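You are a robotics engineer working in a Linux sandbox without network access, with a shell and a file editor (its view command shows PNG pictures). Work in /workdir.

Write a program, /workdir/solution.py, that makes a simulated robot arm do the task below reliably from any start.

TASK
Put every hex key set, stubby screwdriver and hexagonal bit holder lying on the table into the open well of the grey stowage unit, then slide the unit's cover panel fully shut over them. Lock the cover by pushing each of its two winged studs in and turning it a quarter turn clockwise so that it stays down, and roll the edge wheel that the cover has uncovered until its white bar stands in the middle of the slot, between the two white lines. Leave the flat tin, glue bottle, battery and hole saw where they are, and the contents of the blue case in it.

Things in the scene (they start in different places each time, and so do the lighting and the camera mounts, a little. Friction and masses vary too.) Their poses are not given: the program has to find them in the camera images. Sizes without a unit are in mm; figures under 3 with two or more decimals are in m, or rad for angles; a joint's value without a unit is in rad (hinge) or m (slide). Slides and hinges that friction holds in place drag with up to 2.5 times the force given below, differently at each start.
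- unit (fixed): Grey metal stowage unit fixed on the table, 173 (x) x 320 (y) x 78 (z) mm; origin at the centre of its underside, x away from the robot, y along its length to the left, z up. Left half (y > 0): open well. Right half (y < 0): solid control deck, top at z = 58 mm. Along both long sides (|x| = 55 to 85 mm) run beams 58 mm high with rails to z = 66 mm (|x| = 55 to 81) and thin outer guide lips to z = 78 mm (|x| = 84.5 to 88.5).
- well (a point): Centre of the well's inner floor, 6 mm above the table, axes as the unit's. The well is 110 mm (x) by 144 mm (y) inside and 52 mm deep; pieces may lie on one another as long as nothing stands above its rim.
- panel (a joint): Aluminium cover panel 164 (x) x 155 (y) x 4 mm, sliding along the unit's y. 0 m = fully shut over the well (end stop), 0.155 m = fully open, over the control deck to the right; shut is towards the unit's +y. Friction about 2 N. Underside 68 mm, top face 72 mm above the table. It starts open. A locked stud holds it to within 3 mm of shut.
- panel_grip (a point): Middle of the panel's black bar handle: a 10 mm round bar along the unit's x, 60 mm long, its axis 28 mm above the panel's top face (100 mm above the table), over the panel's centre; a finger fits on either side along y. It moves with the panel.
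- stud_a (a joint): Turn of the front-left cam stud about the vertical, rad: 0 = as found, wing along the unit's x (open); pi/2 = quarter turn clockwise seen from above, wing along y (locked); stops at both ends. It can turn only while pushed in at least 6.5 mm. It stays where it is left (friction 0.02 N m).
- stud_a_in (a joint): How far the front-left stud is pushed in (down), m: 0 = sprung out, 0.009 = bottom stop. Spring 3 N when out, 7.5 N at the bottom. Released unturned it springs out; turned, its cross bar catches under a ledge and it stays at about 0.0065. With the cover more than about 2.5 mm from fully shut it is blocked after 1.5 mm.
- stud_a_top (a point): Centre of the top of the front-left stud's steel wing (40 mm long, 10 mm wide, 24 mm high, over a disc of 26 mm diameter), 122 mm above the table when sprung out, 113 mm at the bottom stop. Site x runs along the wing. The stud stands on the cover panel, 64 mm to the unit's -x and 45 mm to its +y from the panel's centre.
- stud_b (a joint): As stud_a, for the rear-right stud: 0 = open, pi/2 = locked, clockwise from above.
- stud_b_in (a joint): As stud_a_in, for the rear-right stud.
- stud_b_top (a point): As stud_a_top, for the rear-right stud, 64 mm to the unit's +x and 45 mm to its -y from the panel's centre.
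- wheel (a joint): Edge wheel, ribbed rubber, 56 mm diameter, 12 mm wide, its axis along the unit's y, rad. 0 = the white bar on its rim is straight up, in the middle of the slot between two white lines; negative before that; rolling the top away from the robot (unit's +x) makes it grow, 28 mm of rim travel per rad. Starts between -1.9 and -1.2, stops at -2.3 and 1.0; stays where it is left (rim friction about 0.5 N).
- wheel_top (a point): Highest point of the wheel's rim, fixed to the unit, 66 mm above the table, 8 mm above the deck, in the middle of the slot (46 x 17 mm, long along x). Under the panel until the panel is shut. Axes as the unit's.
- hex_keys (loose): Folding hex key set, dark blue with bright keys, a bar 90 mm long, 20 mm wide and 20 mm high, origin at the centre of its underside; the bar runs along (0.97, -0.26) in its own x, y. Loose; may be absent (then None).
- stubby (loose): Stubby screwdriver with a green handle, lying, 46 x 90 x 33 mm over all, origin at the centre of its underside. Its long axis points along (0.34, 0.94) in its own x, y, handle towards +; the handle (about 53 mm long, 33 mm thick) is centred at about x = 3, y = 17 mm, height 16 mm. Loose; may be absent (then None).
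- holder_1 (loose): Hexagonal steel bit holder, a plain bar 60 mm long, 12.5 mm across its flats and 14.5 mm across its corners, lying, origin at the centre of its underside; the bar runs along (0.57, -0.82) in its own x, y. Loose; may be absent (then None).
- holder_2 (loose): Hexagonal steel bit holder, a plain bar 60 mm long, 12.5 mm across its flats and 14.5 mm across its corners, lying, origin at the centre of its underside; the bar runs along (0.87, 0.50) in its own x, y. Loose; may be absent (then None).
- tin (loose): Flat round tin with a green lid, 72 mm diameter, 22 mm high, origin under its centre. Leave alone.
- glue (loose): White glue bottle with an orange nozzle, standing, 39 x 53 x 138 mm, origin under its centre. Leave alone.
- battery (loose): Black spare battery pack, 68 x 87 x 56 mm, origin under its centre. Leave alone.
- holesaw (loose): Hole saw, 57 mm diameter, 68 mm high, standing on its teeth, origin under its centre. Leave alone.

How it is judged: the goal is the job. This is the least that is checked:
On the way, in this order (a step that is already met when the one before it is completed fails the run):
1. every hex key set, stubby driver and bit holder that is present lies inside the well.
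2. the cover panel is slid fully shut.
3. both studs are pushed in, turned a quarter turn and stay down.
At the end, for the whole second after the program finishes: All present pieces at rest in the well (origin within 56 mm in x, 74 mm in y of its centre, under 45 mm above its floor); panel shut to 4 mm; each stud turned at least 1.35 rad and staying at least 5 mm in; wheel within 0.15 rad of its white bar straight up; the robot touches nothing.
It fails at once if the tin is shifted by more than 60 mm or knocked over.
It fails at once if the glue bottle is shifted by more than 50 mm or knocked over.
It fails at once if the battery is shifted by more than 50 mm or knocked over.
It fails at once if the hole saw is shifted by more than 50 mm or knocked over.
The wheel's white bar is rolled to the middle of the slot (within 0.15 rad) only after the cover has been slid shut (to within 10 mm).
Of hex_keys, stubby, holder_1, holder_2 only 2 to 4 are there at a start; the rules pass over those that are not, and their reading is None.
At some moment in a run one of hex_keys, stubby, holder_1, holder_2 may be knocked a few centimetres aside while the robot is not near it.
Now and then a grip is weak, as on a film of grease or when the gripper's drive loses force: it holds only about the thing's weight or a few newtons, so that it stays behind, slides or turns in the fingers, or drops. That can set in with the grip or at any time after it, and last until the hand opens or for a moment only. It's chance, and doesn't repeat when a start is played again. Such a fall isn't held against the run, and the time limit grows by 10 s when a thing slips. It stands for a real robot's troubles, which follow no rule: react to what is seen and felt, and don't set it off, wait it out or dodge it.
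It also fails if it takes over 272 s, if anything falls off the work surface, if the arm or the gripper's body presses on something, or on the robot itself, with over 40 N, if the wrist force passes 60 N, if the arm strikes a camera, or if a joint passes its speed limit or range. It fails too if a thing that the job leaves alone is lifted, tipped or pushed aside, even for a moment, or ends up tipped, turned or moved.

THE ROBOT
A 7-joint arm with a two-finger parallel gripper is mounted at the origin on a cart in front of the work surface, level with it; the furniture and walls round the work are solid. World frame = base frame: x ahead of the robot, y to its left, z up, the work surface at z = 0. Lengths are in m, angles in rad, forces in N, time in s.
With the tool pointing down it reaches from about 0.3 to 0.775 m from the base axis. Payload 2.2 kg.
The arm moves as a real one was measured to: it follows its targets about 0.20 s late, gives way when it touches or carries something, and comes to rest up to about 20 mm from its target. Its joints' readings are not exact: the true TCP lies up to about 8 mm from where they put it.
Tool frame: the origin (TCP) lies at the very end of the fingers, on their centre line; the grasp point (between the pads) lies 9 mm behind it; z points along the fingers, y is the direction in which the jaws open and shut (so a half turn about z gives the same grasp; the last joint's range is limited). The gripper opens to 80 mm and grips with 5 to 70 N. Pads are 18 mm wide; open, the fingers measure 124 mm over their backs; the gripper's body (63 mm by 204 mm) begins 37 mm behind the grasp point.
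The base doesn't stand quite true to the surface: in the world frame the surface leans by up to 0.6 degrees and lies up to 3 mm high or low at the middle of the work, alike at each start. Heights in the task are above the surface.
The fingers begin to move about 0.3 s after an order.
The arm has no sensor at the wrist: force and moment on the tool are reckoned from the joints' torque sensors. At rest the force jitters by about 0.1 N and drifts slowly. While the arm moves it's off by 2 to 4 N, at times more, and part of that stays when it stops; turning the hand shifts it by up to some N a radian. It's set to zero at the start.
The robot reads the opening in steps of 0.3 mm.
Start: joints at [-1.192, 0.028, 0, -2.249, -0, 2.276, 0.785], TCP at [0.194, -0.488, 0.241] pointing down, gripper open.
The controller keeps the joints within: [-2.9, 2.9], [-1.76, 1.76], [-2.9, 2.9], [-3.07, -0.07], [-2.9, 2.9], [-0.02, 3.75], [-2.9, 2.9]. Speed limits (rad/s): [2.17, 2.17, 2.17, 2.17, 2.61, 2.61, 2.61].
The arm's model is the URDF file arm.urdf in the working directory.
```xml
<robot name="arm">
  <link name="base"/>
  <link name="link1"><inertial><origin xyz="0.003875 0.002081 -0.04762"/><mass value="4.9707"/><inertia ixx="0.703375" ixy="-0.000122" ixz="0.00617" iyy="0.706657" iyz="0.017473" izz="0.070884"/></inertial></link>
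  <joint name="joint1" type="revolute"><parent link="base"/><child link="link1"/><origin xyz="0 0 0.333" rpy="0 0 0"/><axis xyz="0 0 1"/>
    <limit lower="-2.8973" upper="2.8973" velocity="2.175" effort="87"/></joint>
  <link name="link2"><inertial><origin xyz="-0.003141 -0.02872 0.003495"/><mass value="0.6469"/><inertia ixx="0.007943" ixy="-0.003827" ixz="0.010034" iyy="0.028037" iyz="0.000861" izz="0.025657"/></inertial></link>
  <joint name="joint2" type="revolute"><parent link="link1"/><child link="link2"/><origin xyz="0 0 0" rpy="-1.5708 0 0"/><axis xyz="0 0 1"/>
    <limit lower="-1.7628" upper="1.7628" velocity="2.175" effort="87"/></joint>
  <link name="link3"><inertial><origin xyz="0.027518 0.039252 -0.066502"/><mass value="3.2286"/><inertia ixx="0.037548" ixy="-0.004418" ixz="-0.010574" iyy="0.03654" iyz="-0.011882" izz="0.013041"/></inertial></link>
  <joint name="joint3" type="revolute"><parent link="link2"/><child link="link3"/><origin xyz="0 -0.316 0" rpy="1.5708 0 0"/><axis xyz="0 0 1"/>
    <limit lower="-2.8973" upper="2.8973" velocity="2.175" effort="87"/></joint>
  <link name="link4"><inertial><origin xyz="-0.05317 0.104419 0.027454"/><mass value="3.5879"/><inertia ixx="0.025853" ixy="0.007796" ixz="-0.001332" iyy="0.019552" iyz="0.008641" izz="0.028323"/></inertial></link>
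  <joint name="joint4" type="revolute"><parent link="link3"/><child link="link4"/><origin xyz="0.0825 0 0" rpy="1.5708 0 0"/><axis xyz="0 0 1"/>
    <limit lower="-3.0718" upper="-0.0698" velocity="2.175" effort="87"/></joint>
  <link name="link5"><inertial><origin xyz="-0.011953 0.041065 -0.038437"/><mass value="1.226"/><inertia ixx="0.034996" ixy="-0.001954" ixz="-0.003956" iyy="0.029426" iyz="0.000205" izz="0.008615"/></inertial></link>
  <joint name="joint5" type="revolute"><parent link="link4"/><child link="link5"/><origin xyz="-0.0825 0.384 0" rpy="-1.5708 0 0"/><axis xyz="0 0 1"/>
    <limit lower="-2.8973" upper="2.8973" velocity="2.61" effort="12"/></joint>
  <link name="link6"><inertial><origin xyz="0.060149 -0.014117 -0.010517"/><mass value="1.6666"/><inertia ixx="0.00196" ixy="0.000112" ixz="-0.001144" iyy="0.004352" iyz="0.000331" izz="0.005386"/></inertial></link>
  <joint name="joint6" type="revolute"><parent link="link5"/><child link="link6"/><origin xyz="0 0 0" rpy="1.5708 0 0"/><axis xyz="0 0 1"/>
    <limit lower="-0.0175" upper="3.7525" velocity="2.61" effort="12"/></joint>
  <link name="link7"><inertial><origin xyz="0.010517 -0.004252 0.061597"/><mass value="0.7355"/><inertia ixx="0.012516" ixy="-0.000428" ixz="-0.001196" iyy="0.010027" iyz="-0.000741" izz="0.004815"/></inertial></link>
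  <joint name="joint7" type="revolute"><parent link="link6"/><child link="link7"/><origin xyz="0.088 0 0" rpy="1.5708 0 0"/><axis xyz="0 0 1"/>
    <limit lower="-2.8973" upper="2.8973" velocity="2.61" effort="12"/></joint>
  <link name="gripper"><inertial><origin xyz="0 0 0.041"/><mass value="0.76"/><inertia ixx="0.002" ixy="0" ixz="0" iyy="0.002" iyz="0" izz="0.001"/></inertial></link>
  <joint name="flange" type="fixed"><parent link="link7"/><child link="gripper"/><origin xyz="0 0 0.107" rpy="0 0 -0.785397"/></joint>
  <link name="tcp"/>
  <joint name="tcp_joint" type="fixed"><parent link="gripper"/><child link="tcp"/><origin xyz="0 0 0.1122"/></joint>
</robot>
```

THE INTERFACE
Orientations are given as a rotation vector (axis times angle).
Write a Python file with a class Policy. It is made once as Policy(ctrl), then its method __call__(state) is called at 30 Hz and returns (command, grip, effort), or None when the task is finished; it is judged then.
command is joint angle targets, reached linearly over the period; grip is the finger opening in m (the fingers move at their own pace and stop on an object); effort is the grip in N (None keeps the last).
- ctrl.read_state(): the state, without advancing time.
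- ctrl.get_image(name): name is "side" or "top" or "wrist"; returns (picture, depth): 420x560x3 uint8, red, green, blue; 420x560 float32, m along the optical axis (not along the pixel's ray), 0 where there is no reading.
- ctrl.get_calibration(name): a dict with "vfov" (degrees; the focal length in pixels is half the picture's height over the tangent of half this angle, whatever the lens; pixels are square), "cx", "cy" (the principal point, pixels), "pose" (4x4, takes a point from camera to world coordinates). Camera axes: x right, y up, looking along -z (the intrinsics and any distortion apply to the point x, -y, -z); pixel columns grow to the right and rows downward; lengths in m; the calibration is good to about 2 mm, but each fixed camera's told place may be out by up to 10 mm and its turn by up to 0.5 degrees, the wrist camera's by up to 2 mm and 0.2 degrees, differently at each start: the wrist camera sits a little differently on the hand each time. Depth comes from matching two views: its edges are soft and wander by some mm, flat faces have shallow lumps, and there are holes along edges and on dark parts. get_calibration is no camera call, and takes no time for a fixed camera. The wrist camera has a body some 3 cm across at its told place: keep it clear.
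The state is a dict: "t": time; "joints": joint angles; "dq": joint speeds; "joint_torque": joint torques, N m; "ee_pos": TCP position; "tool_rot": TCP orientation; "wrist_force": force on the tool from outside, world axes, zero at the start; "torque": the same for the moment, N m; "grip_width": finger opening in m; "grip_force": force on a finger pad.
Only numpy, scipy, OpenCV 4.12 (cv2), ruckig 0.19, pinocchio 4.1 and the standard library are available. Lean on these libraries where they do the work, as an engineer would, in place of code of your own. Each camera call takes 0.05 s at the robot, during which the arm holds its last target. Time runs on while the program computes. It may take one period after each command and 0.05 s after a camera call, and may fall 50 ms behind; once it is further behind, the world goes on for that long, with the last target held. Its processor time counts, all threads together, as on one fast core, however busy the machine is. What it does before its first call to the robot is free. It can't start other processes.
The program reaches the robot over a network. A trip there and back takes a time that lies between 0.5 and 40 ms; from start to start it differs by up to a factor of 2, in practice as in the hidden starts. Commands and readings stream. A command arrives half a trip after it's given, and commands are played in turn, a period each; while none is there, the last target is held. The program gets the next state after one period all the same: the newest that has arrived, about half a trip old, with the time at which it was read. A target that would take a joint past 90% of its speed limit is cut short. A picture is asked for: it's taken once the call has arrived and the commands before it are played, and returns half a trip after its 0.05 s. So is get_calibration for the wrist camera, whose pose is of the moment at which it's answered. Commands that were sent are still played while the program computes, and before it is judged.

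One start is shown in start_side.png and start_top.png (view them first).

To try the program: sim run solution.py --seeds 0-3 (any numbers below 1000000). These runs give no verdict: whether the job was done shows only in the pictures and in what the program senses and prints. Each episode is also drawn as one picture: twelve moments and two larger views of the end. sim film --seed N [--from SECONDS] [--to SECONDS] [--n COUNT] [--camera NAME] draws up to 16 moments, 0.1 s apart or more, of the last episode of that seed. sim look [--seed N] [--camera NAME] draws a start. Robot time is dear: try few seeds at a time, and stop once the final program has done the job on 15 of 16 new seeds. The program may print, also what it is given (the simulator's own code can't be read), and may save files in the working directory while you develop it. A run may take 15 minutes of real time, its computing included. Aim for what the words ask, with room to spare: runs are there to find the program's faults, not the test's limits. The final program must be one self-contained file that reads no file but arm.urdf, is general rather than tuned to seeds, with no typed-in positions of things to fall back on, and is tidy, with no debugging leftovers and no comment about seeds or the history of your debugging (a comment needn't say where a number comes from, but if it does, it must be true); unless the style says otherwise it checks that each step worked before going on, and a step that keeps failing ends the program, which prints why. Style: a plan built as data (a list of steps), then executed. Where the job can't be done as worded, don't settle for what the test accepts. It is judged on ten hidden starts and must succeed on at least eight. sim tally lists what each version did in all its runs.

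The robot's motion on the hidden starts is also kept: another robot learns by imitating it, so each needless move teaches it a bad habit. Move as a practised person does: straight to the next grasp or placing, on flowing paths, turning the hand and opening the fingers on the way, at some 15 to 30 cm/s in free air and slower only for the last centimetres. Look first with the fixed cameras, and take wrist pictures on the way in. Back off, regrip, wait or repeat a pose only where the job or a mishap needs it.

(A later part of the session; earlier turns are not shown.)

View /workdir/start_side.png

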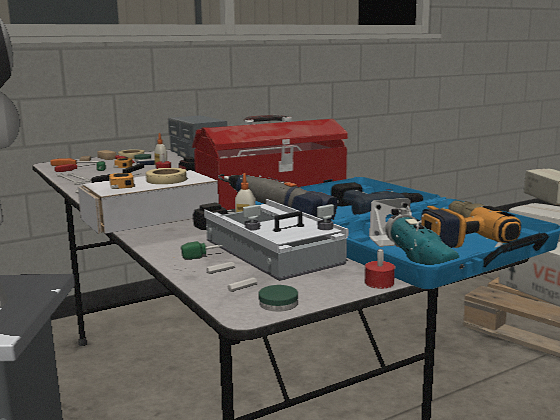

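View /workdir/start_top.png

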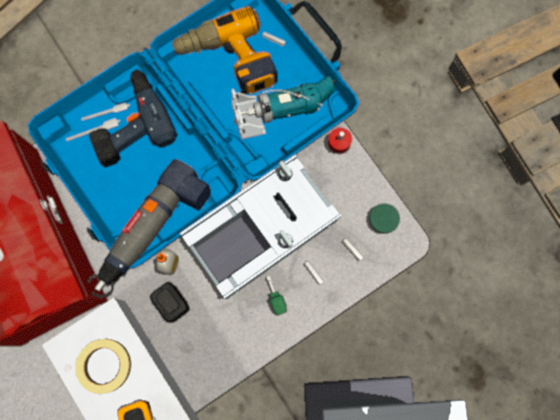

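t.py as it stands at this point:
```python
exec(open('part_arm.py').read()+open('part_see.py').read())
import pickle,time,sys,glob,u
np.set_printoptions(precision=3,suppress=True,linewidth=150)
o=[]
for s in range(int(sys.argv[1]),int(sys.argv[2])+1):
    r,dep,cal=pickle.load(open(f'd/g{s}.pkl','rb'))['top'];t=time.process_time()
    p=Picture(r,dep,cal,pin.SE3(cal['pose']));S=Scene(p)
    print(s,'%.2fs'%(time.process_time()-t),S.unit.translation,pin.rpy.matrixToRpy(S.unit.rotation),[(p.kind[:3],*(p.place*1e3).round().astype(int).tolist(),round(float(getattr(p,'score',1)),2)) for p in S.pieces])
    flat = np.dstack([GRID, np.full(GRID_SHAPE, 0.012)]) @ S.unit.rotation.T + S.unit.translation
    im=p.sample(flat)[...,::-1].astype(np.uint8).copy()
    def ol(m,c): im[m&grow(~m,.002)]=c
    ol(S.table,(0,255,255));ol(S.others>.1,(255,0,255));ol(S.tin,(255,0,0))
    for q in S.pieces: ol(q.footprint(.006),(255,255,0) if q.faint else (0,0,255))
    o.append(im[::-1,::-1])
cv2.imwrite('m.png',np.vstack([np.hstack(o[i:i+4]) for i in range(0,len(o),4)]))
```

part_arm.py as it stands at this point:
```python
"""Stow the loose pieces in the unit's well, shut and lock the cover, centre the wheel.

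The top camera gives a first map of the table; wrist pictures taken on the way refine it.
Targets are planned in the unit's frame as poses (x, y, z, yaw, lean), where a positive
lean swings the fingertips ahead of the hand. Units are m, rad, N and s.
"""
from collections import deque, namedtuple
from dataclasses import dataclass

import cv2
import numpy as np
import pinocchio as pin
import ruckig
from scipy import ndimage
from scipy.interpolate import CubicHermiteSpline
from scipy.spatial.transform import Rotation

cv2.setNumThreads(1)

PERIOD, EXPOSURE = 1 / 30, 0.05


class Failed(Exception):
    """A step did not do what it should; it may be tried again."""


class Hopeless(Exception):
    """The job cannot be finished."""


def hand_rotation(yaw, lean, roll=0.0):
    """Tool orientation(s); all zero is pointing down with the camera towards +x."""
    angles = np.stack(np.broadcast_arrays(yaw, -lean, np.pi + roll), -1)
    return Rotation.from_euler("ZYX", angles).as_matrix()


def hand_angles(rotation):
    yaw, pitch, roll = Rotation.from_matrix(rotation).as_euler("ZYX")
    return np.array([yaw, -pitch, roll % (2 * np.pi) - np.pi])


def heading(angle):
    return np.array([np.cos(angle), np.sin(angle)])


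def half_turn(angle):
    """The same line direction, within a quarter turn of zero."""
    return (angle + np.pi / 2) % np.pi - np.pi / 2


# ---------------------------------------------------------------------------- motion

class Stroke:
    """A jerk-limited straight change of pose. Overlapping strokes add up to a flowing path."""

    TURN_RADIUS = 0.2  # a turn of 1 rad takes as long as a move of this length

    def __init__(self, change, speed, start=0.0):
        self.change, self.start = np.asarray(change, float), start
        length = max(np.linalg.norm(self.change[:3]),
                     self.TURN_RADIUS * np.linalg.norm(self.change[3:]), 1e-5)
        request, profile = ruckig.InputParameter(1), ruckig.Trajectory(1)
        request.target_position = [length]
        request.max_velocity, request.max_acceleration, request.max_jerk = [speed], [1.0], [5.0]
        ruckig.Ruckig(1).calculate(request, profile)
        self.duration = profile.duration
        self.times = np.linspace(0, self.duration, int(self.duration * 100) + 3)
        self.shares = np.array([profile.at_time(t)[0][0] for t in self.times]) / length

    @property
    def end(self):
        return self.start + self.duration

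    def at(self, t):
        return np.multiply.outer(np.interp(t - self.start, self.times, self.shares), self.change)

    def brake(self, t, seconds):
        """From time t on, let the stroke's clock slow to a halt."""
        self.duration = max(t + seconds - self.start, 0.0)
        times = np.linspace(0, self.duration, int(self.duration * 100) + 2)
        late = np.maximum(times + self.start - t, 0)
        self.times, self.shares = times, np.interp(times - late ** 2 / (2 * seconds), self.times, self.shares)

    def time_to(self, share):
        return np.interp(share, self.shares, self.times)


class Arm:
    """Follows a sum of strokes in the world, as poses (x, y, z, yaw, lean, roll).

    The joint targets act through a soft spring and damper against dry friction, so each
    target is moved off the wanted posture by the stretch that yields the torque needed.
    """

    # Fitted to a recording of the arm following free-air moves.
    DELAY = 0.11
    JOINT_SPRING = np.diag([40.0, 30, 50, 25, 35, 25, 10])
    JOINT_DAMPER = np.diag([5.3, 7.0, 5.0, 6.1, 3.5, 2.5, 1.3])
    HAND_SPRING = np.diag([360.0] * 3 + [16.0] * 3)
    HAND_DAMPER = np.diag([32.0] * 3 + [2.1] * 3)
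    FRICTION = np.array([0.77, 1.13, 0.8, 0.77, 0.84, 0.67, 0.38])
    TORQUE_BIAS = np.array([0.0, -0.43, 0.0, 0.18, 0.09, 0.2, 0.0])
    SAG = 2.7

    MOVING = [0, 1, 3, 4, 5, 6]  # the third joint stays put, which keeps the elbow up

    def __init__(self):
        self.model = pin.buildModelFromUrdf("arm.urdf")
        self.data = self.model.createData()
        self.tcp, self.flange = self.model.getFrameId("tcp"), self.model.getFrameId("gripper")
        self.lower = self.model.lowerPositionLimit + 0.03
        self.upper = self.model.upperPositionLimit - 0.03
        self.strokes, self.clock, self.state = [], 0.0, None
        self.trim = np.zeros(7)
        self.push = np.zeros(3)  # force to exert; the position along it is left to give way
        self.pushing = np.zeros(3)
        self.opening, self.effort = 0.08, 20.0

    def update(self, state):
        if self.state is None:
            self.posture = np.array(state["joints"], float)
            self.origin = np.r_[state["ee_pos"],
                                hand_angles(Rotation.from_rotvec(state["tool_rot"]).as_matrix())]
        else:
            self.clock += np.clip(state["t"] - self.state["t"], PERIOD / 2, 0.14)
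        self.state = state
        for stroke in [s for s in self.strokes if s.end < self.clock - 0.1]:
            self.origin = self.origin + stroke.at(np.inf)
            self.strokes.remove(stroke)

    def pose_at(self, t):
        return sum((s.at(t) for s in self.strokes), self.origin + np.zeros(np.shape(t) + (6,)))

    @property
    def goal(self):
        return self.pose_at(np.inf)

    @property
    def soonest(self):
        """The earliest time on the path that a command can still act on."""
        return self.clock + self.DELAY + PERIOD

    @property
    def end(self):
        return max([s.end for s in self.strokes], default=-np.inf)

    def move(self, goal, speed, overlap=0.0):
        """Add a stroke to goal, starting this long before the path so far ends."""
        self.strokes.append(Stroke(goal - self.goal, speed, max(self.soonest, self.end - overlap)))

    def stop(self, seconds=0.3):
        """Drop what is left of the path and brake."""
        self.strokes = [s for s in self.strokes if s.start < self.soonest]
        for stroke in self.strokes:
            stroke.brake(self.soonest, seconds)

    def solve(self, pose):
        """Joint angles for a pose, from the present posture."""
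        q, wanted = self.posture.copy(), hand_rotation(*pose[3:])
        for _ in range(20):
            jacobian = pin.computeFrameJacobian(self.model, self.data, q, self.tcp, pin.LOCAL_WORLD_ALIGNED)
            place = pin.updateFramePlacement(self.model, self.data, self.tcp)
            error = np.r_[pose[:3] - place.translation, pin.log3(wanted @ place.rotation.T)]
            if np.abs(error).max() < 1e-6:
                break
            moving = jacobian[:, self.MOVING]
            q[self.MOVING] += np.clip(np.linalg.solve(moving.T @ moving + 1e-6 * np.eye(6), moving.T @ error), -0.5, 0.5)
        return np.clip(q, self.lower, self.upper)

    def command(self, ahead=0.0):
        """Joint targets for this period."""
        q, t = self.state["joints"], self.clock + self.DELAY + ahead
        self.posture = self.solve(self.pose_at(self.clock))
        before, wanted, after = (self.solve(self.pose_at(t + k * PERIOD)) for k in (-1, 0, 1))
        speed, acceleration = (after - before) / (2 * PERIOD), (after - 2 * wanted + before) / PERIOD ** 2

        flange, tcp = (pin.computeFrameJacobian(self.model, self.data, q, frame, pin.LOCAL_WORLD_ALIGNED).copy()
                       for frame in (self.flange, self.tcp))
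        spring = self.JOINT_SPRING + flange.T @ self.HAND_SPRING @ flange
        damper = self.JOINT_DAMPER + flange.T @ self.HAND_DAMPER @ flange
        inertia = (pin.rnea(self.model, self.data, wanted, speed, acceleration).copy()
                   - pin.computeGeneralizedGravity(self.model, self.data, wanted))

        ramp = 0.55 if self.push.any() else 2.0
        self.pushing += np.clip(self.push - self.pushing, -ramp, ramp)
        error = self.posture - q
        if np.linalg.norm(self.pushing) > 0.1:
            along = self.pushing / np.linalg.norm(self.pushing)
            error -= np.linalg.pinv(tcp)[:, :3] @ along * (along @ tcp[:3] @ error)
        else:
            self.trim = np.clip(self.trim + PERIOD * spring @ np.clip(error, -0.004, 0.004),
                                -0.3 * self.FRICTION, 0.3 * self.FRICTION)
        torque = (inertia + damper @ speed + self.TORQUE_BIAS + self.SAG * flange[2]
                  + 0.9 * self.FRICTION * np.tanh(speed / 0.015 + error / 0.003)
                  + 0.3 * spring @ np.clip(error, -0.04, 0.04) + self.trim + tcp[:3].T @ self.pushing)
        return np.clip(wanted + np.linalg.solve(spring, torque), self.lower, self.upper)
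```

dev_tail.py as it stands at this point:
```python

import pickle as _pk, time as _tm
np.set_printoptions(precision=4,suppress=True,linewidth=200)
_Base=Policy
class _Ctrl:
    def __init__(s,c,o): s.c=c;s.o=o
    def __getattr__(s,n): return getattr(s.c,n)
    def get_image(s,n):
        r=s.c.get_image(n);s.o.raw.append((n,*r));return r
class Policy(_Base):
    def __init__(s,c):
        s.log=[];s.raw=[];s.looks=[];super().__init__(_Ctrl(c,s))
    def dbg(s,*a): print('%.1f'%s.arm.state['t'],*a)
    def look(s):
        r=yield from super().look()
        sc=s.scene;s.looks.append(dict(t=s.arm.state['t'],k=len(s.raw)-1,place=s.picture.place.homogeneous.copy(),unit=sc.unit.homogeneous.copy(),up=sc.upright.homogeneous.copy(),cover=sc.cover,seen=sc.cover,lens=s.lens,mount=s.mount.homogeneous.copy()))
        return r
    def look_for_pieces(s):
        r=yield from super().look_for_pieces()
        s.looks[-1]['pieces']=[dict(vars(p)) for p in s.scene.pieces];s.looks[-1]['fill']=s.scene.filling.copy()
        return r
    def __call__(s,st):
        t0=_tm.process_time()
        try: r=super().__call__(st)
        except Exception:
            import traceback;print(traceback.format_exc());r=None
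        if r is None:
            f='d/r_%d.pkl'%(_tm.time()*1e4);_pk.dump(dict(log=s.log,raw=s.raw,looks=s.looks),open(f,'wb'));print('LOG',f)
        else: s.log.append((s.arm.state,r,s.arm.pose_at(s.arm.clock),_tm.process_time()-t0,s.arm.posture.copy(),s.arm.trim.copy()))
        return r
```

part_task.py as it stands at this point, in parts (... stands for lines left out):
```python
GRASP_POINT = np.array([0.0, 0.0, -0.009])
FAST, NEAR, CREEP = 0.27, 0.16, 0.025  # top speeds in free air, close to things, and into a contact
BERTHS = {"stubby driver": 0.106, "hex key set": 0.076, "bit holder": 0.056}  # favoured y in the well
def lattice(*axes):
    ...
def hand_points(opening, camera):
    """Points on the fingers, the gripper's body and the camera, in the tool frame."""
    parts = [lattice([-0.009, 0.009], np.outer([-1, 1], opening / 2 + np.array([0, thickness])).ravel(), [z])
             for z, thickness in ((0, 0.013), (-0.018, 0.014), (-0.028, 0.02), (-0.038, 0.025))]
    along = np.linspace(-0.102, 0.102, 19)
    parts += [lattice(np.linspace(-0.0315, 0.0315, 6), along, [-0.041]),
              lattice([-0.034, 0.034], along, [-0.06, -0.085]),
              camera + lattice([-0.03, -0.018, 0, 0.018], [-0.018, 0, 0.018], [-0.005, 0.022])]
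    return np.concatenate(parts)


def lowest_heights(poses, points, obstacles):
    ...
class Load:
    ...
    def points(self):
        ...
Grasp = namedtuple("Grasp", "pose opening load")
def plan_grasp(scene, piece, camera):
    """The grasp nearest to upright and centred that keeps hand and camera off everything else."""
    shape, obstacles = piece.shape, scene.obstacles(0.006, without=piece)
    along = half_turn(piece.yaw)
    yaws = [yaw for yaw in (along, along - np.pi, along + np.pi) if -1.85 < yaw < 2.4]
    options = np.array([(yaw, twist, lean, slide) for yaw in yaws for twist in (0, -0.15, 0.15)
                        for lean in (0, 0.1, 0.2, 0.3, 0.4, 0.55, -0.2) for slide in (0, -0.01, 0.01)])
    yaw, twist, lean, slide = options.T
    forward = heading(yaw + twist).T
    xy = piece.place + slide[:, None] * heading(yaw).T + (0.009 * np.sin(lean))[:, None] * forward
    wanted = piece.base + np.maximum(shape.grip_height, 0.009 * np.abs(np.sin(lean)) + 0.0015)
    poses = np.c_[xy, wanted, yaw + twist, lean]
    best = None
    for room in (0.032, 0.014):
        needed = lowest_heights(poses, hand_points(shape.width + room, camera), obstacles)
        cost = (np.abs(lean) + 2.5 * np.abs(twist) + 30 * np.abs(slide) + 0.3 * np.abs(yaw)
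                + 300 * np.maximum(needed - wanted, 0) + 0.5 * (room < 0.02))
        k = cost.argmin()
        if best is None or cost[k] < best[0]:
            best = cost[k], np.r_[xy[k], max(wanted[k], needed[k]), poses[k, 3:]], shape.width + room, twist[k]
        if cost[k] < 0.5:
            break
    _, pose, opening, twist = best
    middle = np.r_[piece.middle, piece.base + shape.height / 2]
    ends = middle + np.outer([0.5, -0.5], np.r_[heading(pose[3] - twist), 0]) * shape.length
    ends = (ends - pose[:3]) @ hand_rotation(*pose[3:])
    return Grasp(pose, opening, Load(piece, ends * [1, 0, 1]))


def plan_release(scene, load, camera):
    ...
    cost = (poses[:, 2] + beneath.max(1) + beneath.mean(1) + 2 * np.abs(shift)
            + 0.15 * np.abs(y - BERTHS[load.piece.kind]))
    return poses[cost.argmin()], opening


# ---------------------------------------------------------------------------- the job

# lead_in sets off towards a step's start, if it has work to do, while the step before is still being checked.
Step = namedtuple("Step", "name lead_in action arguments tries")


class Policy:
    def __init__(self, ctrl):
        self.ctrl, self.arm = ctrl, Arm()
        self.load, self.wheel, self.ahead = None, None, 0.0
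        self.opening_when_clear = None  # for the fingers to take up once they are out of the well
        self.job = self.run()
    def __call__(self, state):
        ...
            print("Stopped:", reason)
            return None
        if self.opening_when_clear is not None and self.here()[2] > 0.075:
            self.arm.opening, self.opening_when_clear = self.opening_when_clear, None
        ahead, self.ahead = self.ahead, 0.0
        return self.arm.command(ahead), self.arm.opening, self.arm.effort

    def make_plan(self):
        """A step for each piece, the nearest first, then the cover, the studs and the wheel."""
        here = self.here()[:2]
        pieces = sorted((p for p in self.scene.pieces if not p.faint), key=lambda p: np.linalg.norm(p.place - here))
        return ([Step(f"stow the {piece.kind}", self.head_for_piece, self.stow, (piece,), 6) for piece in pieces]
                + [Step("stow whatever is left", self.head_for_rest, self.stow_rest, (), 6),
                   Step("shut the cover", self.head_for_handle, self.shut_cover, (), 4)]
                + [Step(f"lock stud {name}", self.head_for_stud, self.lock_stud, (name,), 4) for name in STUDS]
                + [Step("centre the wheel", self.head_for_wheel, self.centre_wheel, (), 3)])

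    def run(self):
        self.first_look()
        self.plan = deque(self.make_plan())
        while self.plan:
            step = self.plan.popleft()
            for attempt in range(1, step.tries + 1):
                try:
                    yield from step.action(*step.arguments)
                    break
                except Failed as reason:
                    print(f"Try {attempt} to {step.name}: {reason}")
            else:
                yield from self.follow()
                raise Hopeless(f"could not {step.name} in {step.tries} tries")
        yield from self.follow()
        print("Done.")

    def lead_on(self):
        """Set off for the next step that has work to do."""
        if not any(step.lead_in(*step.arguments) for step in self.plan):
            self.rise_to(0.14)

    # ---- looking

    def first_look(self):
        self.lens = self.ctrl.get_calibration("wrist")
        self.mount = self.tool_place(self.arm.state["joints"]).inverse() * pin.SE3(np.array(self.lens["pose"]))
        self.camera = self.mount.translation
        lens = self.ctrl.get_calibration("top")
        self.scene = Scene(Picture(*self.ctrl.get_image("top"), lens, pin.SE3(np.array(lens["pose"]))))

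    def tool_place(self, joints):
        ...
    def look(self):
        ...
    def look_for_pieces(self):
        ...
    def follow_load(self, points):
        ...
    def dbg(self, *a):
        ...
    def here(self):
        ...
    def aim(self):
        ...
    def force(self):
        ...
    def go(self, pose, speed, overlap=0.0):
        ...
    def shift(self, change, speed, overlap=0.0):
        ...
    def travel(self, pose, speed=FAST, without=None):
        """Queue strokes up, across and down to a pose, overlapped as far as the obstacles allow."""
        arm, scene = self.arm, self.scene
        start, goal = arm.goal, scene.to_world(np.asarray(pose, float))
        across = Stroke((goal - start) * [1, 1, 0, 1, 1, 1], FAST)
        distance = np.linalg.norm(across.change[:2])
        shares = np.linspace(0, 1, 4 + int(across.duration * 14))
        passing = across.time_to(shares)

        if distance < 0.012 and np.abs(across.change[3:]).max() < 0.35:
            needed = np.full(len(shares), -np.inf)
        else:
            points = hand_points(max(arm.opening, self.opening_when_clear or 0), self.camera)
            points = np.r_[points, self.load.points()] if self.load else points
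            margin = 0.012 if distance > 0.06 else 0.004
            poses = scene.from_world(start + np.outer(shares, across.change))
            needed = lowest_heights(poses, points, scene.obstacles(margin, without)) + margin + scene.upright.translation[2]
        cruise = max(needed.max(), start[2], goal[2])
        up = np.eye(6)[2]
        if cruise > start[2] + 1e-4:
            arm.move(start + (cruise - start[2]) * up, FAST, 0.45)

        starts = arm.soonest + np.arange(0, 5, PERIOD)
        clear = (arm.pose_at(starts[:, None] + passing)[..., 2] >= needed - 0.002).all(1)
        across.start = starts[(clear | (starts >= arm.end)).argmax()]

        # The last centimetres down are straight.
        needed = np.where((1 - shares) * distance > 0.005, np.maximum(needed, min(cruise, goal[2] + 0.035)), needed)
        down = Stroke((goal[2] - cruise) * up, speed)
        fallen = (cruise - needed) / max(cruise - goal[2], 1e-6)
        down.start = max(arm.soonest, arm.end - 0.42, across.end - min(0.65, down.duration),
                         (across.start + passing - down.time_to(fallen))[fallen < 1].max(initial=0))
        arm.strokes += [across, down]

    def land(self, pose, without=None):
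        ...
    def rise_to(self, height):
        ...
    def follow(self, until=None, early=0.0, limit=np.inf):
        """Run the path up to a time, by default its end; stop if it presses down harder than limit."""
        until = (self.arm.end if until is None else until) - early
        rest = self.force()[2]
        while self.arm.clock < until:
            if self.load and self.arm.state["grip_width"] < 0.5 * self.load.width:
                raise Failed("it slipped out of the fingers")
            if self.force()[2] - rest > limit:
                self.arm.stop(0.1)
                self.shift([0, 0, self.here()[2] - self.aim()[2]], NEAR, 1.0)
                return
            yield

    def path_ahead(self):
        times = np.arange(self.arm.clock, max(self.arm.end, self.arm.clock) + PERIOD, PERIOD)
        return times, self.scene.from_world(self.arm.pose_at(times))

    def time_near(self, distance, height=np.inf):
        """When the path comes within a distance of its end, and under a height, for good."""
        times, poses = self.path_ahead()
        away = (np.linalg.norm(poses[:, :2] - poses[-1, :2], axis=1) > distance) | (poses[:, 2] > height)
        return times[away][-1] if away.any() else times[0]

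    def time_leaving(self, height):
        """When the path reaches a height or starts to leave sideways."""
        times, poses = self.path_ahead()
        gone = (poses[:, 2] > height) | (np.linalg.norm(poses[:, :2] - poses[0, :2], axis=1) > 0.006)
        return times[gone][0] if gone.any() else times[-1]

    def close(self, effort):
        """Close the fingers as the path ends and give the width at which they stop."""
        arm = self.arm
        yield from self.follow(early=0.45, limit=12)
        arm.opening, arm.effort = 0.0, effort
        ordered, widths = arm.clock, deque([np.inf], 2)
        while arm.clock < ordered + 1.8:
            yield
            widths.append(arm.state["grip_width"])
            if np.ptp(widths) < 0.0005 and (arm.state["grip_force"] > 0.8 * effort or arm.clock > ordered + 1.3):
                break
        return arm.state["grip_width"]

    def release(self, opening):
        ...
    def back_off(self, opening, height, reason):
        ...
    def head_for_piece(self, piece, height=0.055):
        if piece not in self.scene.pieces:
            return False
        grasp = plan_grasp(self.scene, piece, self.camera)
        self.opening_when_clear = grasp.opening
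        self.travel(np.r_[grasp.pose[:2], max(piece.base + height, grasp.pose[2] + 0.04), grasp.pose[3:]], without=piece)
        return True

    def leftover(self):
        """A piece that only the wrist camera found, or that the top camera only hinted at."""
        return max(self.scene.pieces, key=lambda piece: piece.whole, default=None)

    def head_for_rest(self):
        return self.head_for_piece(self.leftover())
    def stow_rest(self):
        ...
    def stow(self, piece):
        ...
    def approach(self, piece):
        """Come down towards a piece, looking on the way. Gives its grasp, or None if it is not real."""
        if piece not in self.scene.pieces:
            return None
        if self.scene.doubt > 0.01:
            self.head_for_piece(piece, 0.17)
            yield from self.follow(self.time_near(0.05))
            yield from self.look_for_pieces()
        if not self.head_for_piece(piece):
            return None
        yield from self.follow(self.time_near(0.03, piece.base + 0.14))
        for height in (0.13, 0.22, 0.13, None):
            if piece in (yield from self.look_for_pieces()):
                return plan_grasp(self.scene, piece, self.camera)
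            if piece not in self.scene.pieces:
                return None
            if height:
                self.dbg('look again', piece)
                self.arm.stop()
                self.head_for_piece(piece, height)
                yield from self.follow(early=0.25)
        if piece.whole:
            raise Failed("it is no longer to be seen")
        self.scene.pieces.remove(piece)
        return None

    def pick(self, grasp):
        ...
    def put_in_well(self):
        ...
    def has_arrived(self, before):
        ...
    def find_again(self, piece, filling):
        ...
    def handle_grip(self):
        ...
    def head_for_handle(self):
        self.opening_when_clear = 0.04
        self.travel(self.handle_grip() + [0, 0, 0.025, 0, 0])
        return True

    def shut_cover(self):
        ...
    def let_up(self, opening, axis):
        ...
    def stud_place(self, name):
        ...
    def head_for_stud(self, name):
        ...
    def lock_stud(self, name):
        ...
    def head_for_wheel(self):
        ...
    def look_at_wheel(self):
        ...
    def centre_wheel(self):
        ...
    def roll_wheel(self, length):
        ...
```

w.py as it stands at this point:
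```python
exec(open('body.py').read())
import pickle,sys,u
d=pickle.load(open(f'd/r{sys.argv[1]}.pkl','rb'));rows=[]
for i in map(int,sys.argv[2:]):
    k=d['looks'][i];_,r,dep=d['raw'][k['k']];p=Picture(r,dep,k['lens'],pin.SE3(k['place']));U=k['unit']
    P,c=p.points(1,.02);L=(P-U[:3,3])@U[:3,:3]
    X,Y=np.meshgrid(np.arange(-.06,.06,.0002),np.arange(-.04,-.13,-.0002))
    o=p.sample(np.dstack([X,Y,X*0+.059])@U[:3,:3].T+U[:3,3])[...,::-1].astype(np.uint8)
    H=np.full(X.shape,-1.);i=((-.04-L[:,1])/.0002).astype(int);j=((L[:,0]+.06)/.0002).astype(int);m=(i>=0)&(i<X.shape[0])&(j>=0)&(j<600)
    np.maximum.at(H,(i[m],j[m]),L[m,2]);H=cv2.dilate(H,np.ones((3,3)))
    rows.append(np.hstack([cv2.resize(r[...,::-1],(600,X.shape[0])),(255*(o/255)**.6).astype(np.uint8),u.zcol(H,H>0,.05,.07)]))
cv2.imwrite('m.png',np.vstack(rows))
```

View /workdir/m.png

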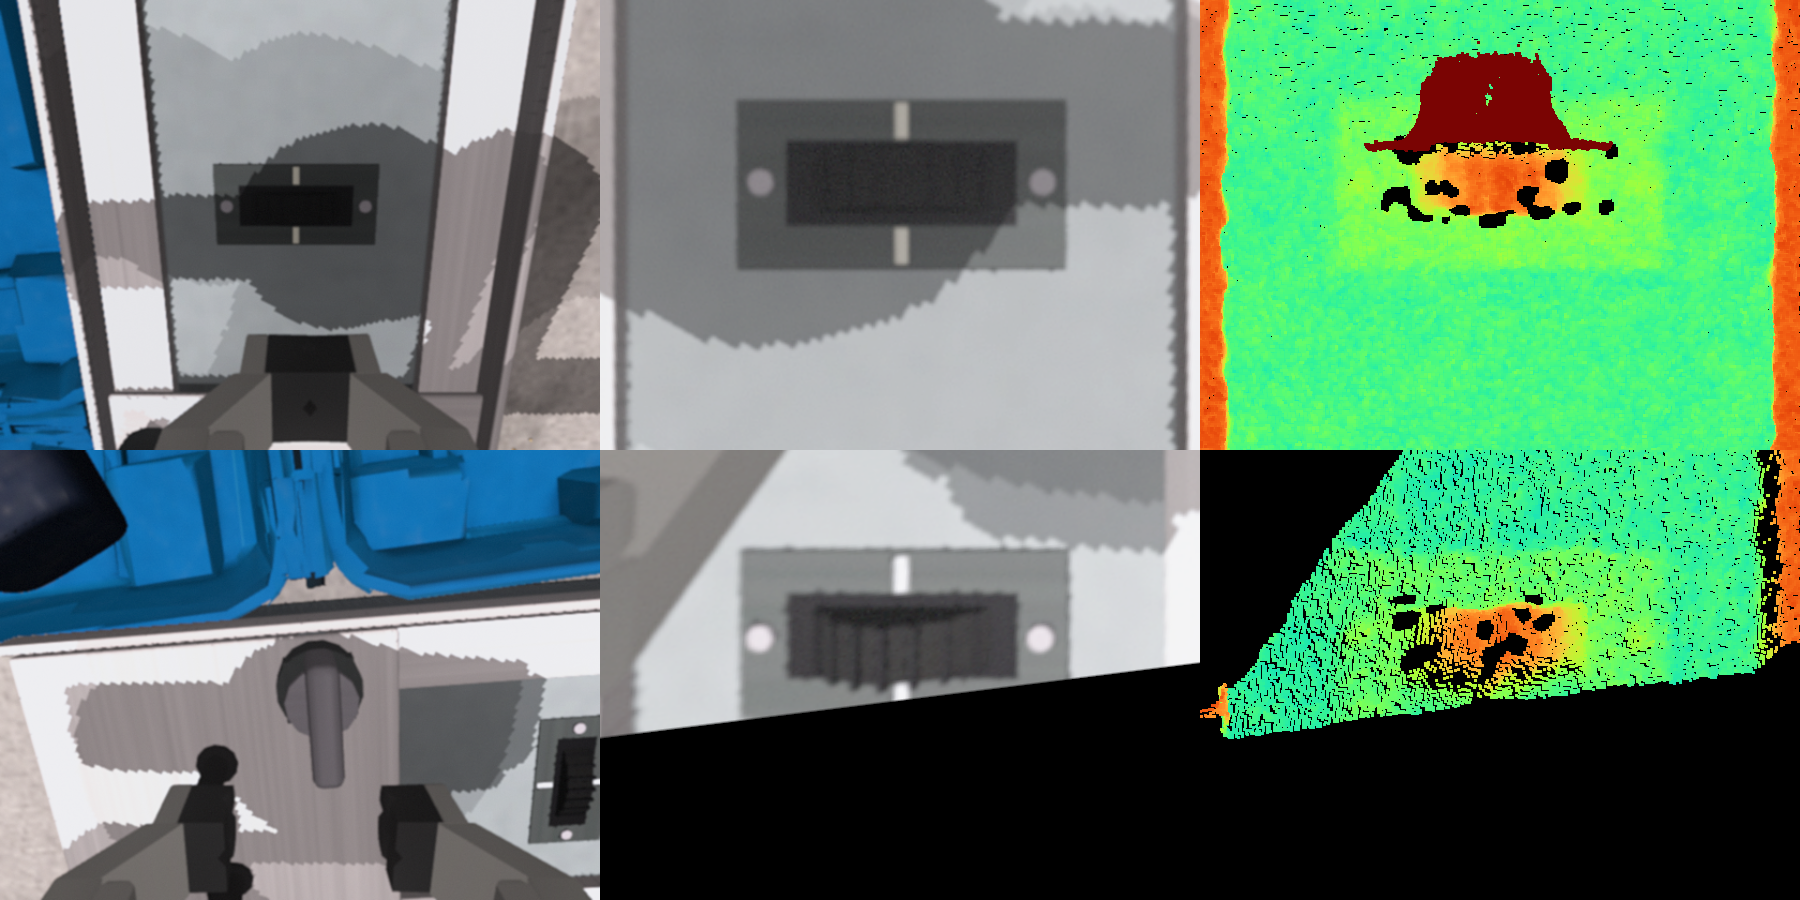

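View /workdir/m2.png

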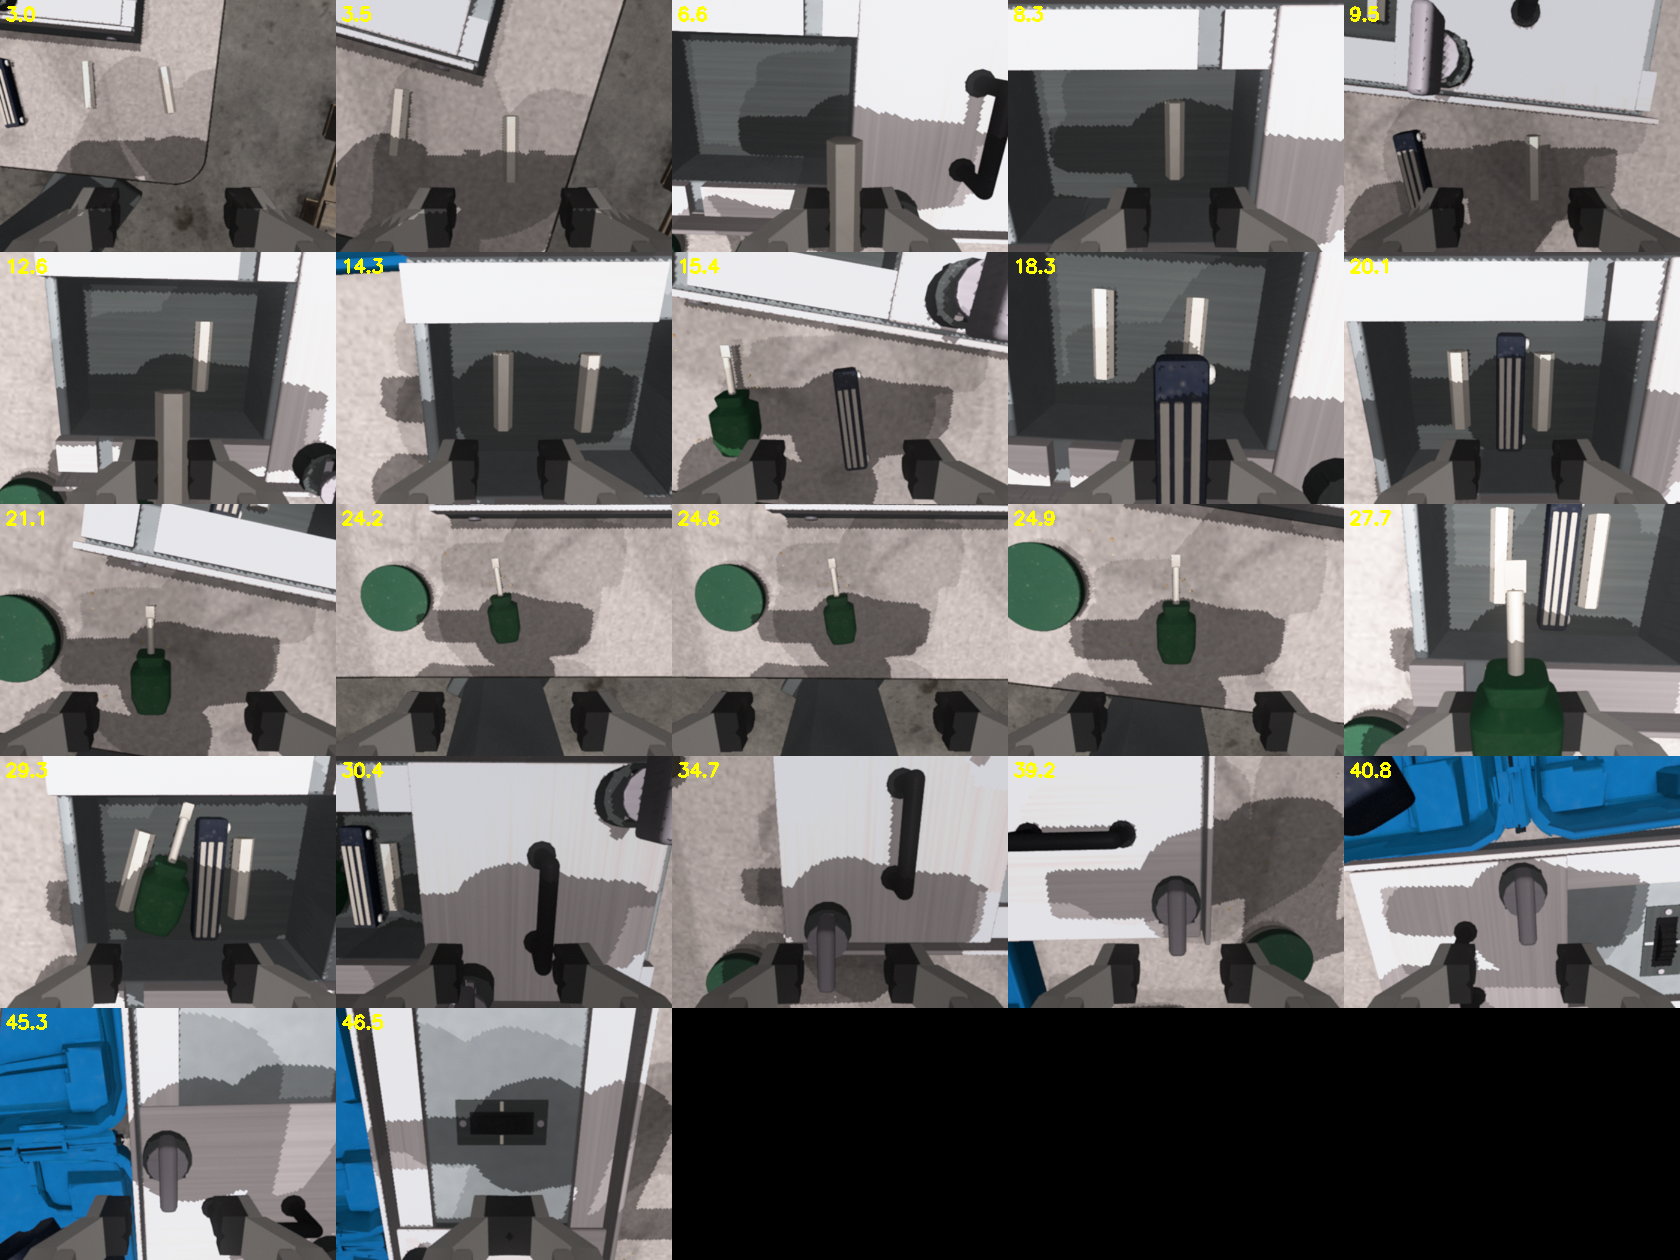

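```bash
cd /workdir; cat > ed.py <<'E'
def rep(s,a,b):
    assert a in s,a
    return s.replace(a,b)
def between(s,a,b,new):
    i=s.index(a);j=s.index(b,i) if b else len(s);return s[:i]+new+s[j:]
E
python3 - <<'E'
from ed import *
s=open('part_arm.py').read()
s=rep(s,"    MOVING = [0, 1, 3, 4, 5, 6]  # the third joint stays put, which keeps the elbow up\n","""    # The spare freedom keeps the elbow up and the forearm untwisted, which a leaning hand needs.
    POSTURE_COST = np.array([0, 0, 1.0, 0, 1.0, 0, 0])
""")
s=between(s,"        for _ in range(20):","        return np.clip(q,",'''        system = np.diag(np.r_[self.POSTURE_COST + 0.2, np.full(6, -1e-7)])
        for _ in range(25):
            jacobian = pin.computeFrameJacobian(self.model, self.data, q, self.tcp, pin.LOCAL_WORLD_ALIGNED)
            place = pin.updateFramePlacement(self.model, self.data, self.tcp)
            system[7:, :7], system[:7, 7:] = jacobian, jacobian.T
            step = np.linalg.solve(system, np.concatenate(
                [-self.POSTURE_COST * q, pose[:3] - place.translation, pin.log3(wanted @ place.rotation.T)]))[:7]
            q += np.clip(step, -0.5, 0.5)
            if np.abs(step).max() < 1e-5:
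                break
''')
s=between(s,"    TURN_RADIUS","    def __init__","    TURN_LENGTHS = np.array([0.2, 0.4, 0.4])  # a turn of 1 rad takes as long as a move of this length\n\n")
s=rep(s,"""max(np.linalg.norm(self.change[:3]),
                     self.TURN_RADIUS * np.linalg.norm(self.change[3:]), 1e-5)""","max(np.linalg.norm(self.change[:3]), np.linalg.norm(self.TURN_LENGTHS * self.change[3:]), 1e-5)")
open('part_arm.py','w').write(s)

s=open('part_task.py').read()
s=rep(s,"camera + lattice([-0.03, -0.018, 0, 0.018], [-0.018, 0, 0.018], [-0.005, 0.022])]","lattice([-0.016, 0, 0.016], [-0.03, -0.016, 0, 0.016], [-0.02]) @ camera.rotation.T + camera.translation]")
s=rep(s,"        self.camera = self.mount.translation\n","").replace("self.camera","self.mount")
s=rep(s,"(0, 0.1, 0.2, 0.3, 0.4, 0.55, -0.2)","(0, 0.1, 0.2, 0.28, 0.36, 0.44, -0.2)")
s=between(s,"    def make_plan","    def lead_on",'''    def make_plan(self):
        """The steps on the unit; those that stow the pieces go in front as the pieces are found."""
        return ([Step("shut the cover", self.head_for_handle, self.shut_cover, (), 4)]
                + [Step(f"lock stud {name}", self.head_for_stud, self.lock_stud, (name,), 4) for name in STUDS]
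                + [Step("centre the wheel", self.head_for_wheel, self.centre_wheel, (), 3)])

    def plan_pieces(self):
        """Put a step for each unstowed piece at the head of the plan: sure ones first, then the nearest."""
        here = self.here()[:2]
        pieces = sorted(self.scene.pieces, key=lambda piece: (piece.faint, np.linalg.norm(piece.place - here)))
        planned = [step.arguments[0] for step in self.plan if step.action == self.stow]
        if set(pieces) != set(planned):
            self.plan = ([Step(f"stow the {piece.kind}", self.head_for_piece, self.stow, (piece,), 6) for piece in pieces]
                         + [step for step in self.plan if step.action != self.stow])

    def run(self):
        self.first_look()
        self.plan = self.make_plan()
        for _ in range(MOST_STEPS):
            self.plan_pieces()
            if not self.plan:
                yield from self.follow()
                print("Done.")
                return
            yield from self.execute(self.plan.pop(0))
        raise Hopeless("pieces keep turning up outside the well")

    def execute(self, step):
        for attempt in range(1, step.tries + 1):
            try:
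                return (yield from step.action(*step.arguments))
            except Failed as reason:
                print(f"Try {attempt} to {step.name}: {reason}")
        yield from self.follow()
        raise Hopeless(f"could not {step.name} in {step.tries} tries")

''')
s=rep(s,'''        if not any(step.lead_in(*step.arguments) for step in self.plan):
            self.rise_to(0.14)
''','''        self.plan_pieces()
        self.plan[0].lead_in(*self.plan[0].arguments)
''')
s=rep(s,"Set off for the next step that has work to do.","Set off for the next step.")
s=rep(s,"towards a step's start, if it has work to do, while","towards a step's start while")
s=rep(s,'arguments tries")\n','arguments tries")\nMOST_STEPS = 16\n')
s=rep(s,"        if piece not in self.scene.pieces:\n            return False\n","").replace("        return True\n","")
s=between(s,"    def leftover","    def stow(","")
s=rep(s,"""        if piece not in self.scene.pieces:
            return None
        if self.scene.doubt > 0.01:""","""        if self.scene.doubt > 0.01:""")
s=rep(s,"""        if not self.head_for_piece(piece):
            return None
""","""        if piece not in self.scene.pieces:
            return None
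        self.head_for_piece(piece)
""")
s=rep(s,"| (poses[:, 2] > height)\n        return times[away]","| (poses[:, 2] > height)\n        return times[away]")
s=rep(s,"        times, poses = self.path_ahead()\n        away =","        times, poses = self.path_ahead()\n        height = min(height, poses[:, 2].max() - 0.003) if height else np.inf\n        away =")
s=rep(s,"def time_near(self, distance, height=np.inf):","def time_near(self, distance, height=None):")
s=rep(s,"        yield from self.follow(early=0.45, limit=12)\n","""        yield from self.follow(early=0.45, limit=12)
""")
s=rep(s,"""                self.shift([0, 0, self.here()[2] - self.aim()[2]], NEAR, 1.0)
                return
            yield
""","""                self.shift([0, 0, self.here()[2] - self.aim()[2]], NEAR, 1.0)
                return False
            yield
        return True
""")
s=rep(s,"""stop if it presses down harder than limit.""","""False if it stopped on pressing down harder than limit.""")
s=rep(s,"""        yield from self.follow(early=0.45, limit=12)
""","""        height = self.aim()[2]
        if not (yield from self.follow(early=0.45, limit=12)) and self.here()[2] > height + 0.005:
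            yield from self.back_off(arm.opening, height + 0.1, "the hand touched something on the way down")
""")
open('part_task.py','w').write(s)

s=open('dev_tail.py').read()
s=between(s,"import pickle","",'''import pickle as _pk, time as _tm
np.set_printoptions(precision=4,suppress=True,linewidth=200)
_Base=Policy
class _Ctrl:
    def __init__(s,c,o): s.c=c;s.o=o
    def __getattr__(s,n): return getattr(s.c,n)
    def get_image(s,n):
        r=s.c.get_image(n);s.o.put('raw',(n,*r));s.o.n+=1;return r
class Policy(_Base):
    def __init__(s,c):
        f='d/r_%d.pkl'%(_tm.time()*1e5);s.f=open(f,'wb',buffering=0);print('LOG',f);s.n=0;super().__init__(_Ctrl(c,s))
    def put(s,k,v): s.f.write(_pk.dumps((k,v)))
    def dbg(s,*a): print('%.1f'%s.arm.state['t'],*[(x.kind,x.place,round(float(x.yaw),2),round(float(x.base),3)) if isinstance(x,Piece) else round(float(x),4) if isinstance(x,(float,np.floating)) else x for x in a])
    def look(s):
        r=yield from super().look()
        sc=s.scene;s.put('looks',dict(t=s.arm.state['t'],k=s.n-1,place=s.picture.place.homogeneous.copy(),unit=sc.unit.homogeneous.copy(),up=sc.upright.homogeneous.copy(),cover=sc.cover,seen=sc.cover,lens=s.lens,mount=s.mount.homogeneous.copy()))
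        return r
    def look_for_pieces(s):
        r=yield from super().look_for_pieces()
        s.put('upd',dict(pieces=[dict(vars(p)) for p in s.scene.pieces],fill=s.scene.filling))
        return r
    def __call__(s,st):
        t0=_tm.process_time()
        try: r=super().__call__(st)
        except Exception:
            import traceback;print(traceback.format_exc());r=None
        if r is not None: s.put('log',(s.arm.state,r,s.arm.pose_at(s.arm.clock),_tm.process_time()-t0,s.arm.posture.copy(),s.arm.trim.copy()))
        return r
''')
open('dev_tail.py','w').write(s)
open('u.py','a').write('''
def load(n):
    d=dict(log=[],raw=[],looks=[]);f=open(f'd/r{n}.pkl','rb')
    while True:
        try: k,v=pickle.load(f)
        except Exception: return d
        if k=='upd': d['looks'][-1].update(v)
        else: d[k].append(v)
''')
for f in('show.py','w.py'):
    s=open(f).read().replace("pickle.load(open(f'd/r{sys.argv[1]}.pkl','rb'))","__import__('u').load(sys.argv[1])");open(f,'w').write(s)
E
python3 - <<'E'
exec(open('part_arm.py').read())
import time
np.set_printoptions(precision=2,suppress=True)
a=Arm()
for xy in ([.57,-.02],[.5,.12],[.45,.2],[.36,.36]):
  for yaw in (.2,.8):
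    a.posture=np.array([.3,.3,0,-2.,0,2.3,.6]);qs=[];t=time.time()
    for l in np.linspace(0,.5,51):
        a.posture=a.solve(np.array([*xy,.005,yaw,l,.02]));qs.append(a.posture)
    qs=np.array(qs);print(xy,yaw,qs[44],'max dq/dlean',np.abs(np.diff(qs,axis=0)).max(0)*100,'%.2f ms'%((time.time()-t)*20))
E
```

```text
[0.57, -0.02] 0.2 [-0.34  0.67  0.25 -2.33 -0.09  3.39  0.49] max dq/dlean [0.81 0.43 0.68 0.73 0.76 1.54 0.32] 0.36 ms
[0.57, -0.02] 0.8 [-0.74  0.76  0.6  -2.25  0.04  3.1  -0.37] max dq/dlean [1.85 0.9  1.58 0.5  0.67 1.04 0.91] 0.34 ms
[0.5, 0.12] 0.2 [ 0.22  0.6   0.01 -2.51 -0.01  3.55  0.82] max dq/dlean [0.11 0.51 0.1  0.67 0.1  1.67 0.08] 0.19 ms
[0.5, 0.12] 0.8 [-0.42  0.67  0.51 -2.47 -0.16  3.36  0.08] max dq/dlean [1.74 0.72 1.42 0.57 0.99 1.31 0.7 ] 0.23 ms
[0.45, 0.2] 0.2 [ 0.61  0.59 -0.13 -2.57  0.1   3.58  1.  ] max dq/dlean [0.69 0.56 0.55 0.63 0.48 1.63 0.28] 0.20 ms
[0.45, 0.2] 0.8 [-0.06  0.61  0.34 -2.55 -0.2   3.5   0.37] max dq/dlean [1.34 0.56 1.07 0.6  0.95 1.47 0.51] 0.24 ms
[0.36, 0.36] 0.2 [ 1.38  0.65 -0.45 -2.5   0.18  3.41  1.46] max dq/dlean [1.73 0.68 1.4  0.55 0.98 1.33 0.71] 0.25 ms
[0.36, 0.36] 0.8 [ 0.72  0.6   0.05 -2.52 -0.04  3.56  0.77] max dq/dlean [0.16 0.52 0.13 0.67 0.18 1.68 0.1 ] 0.20 ms
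```

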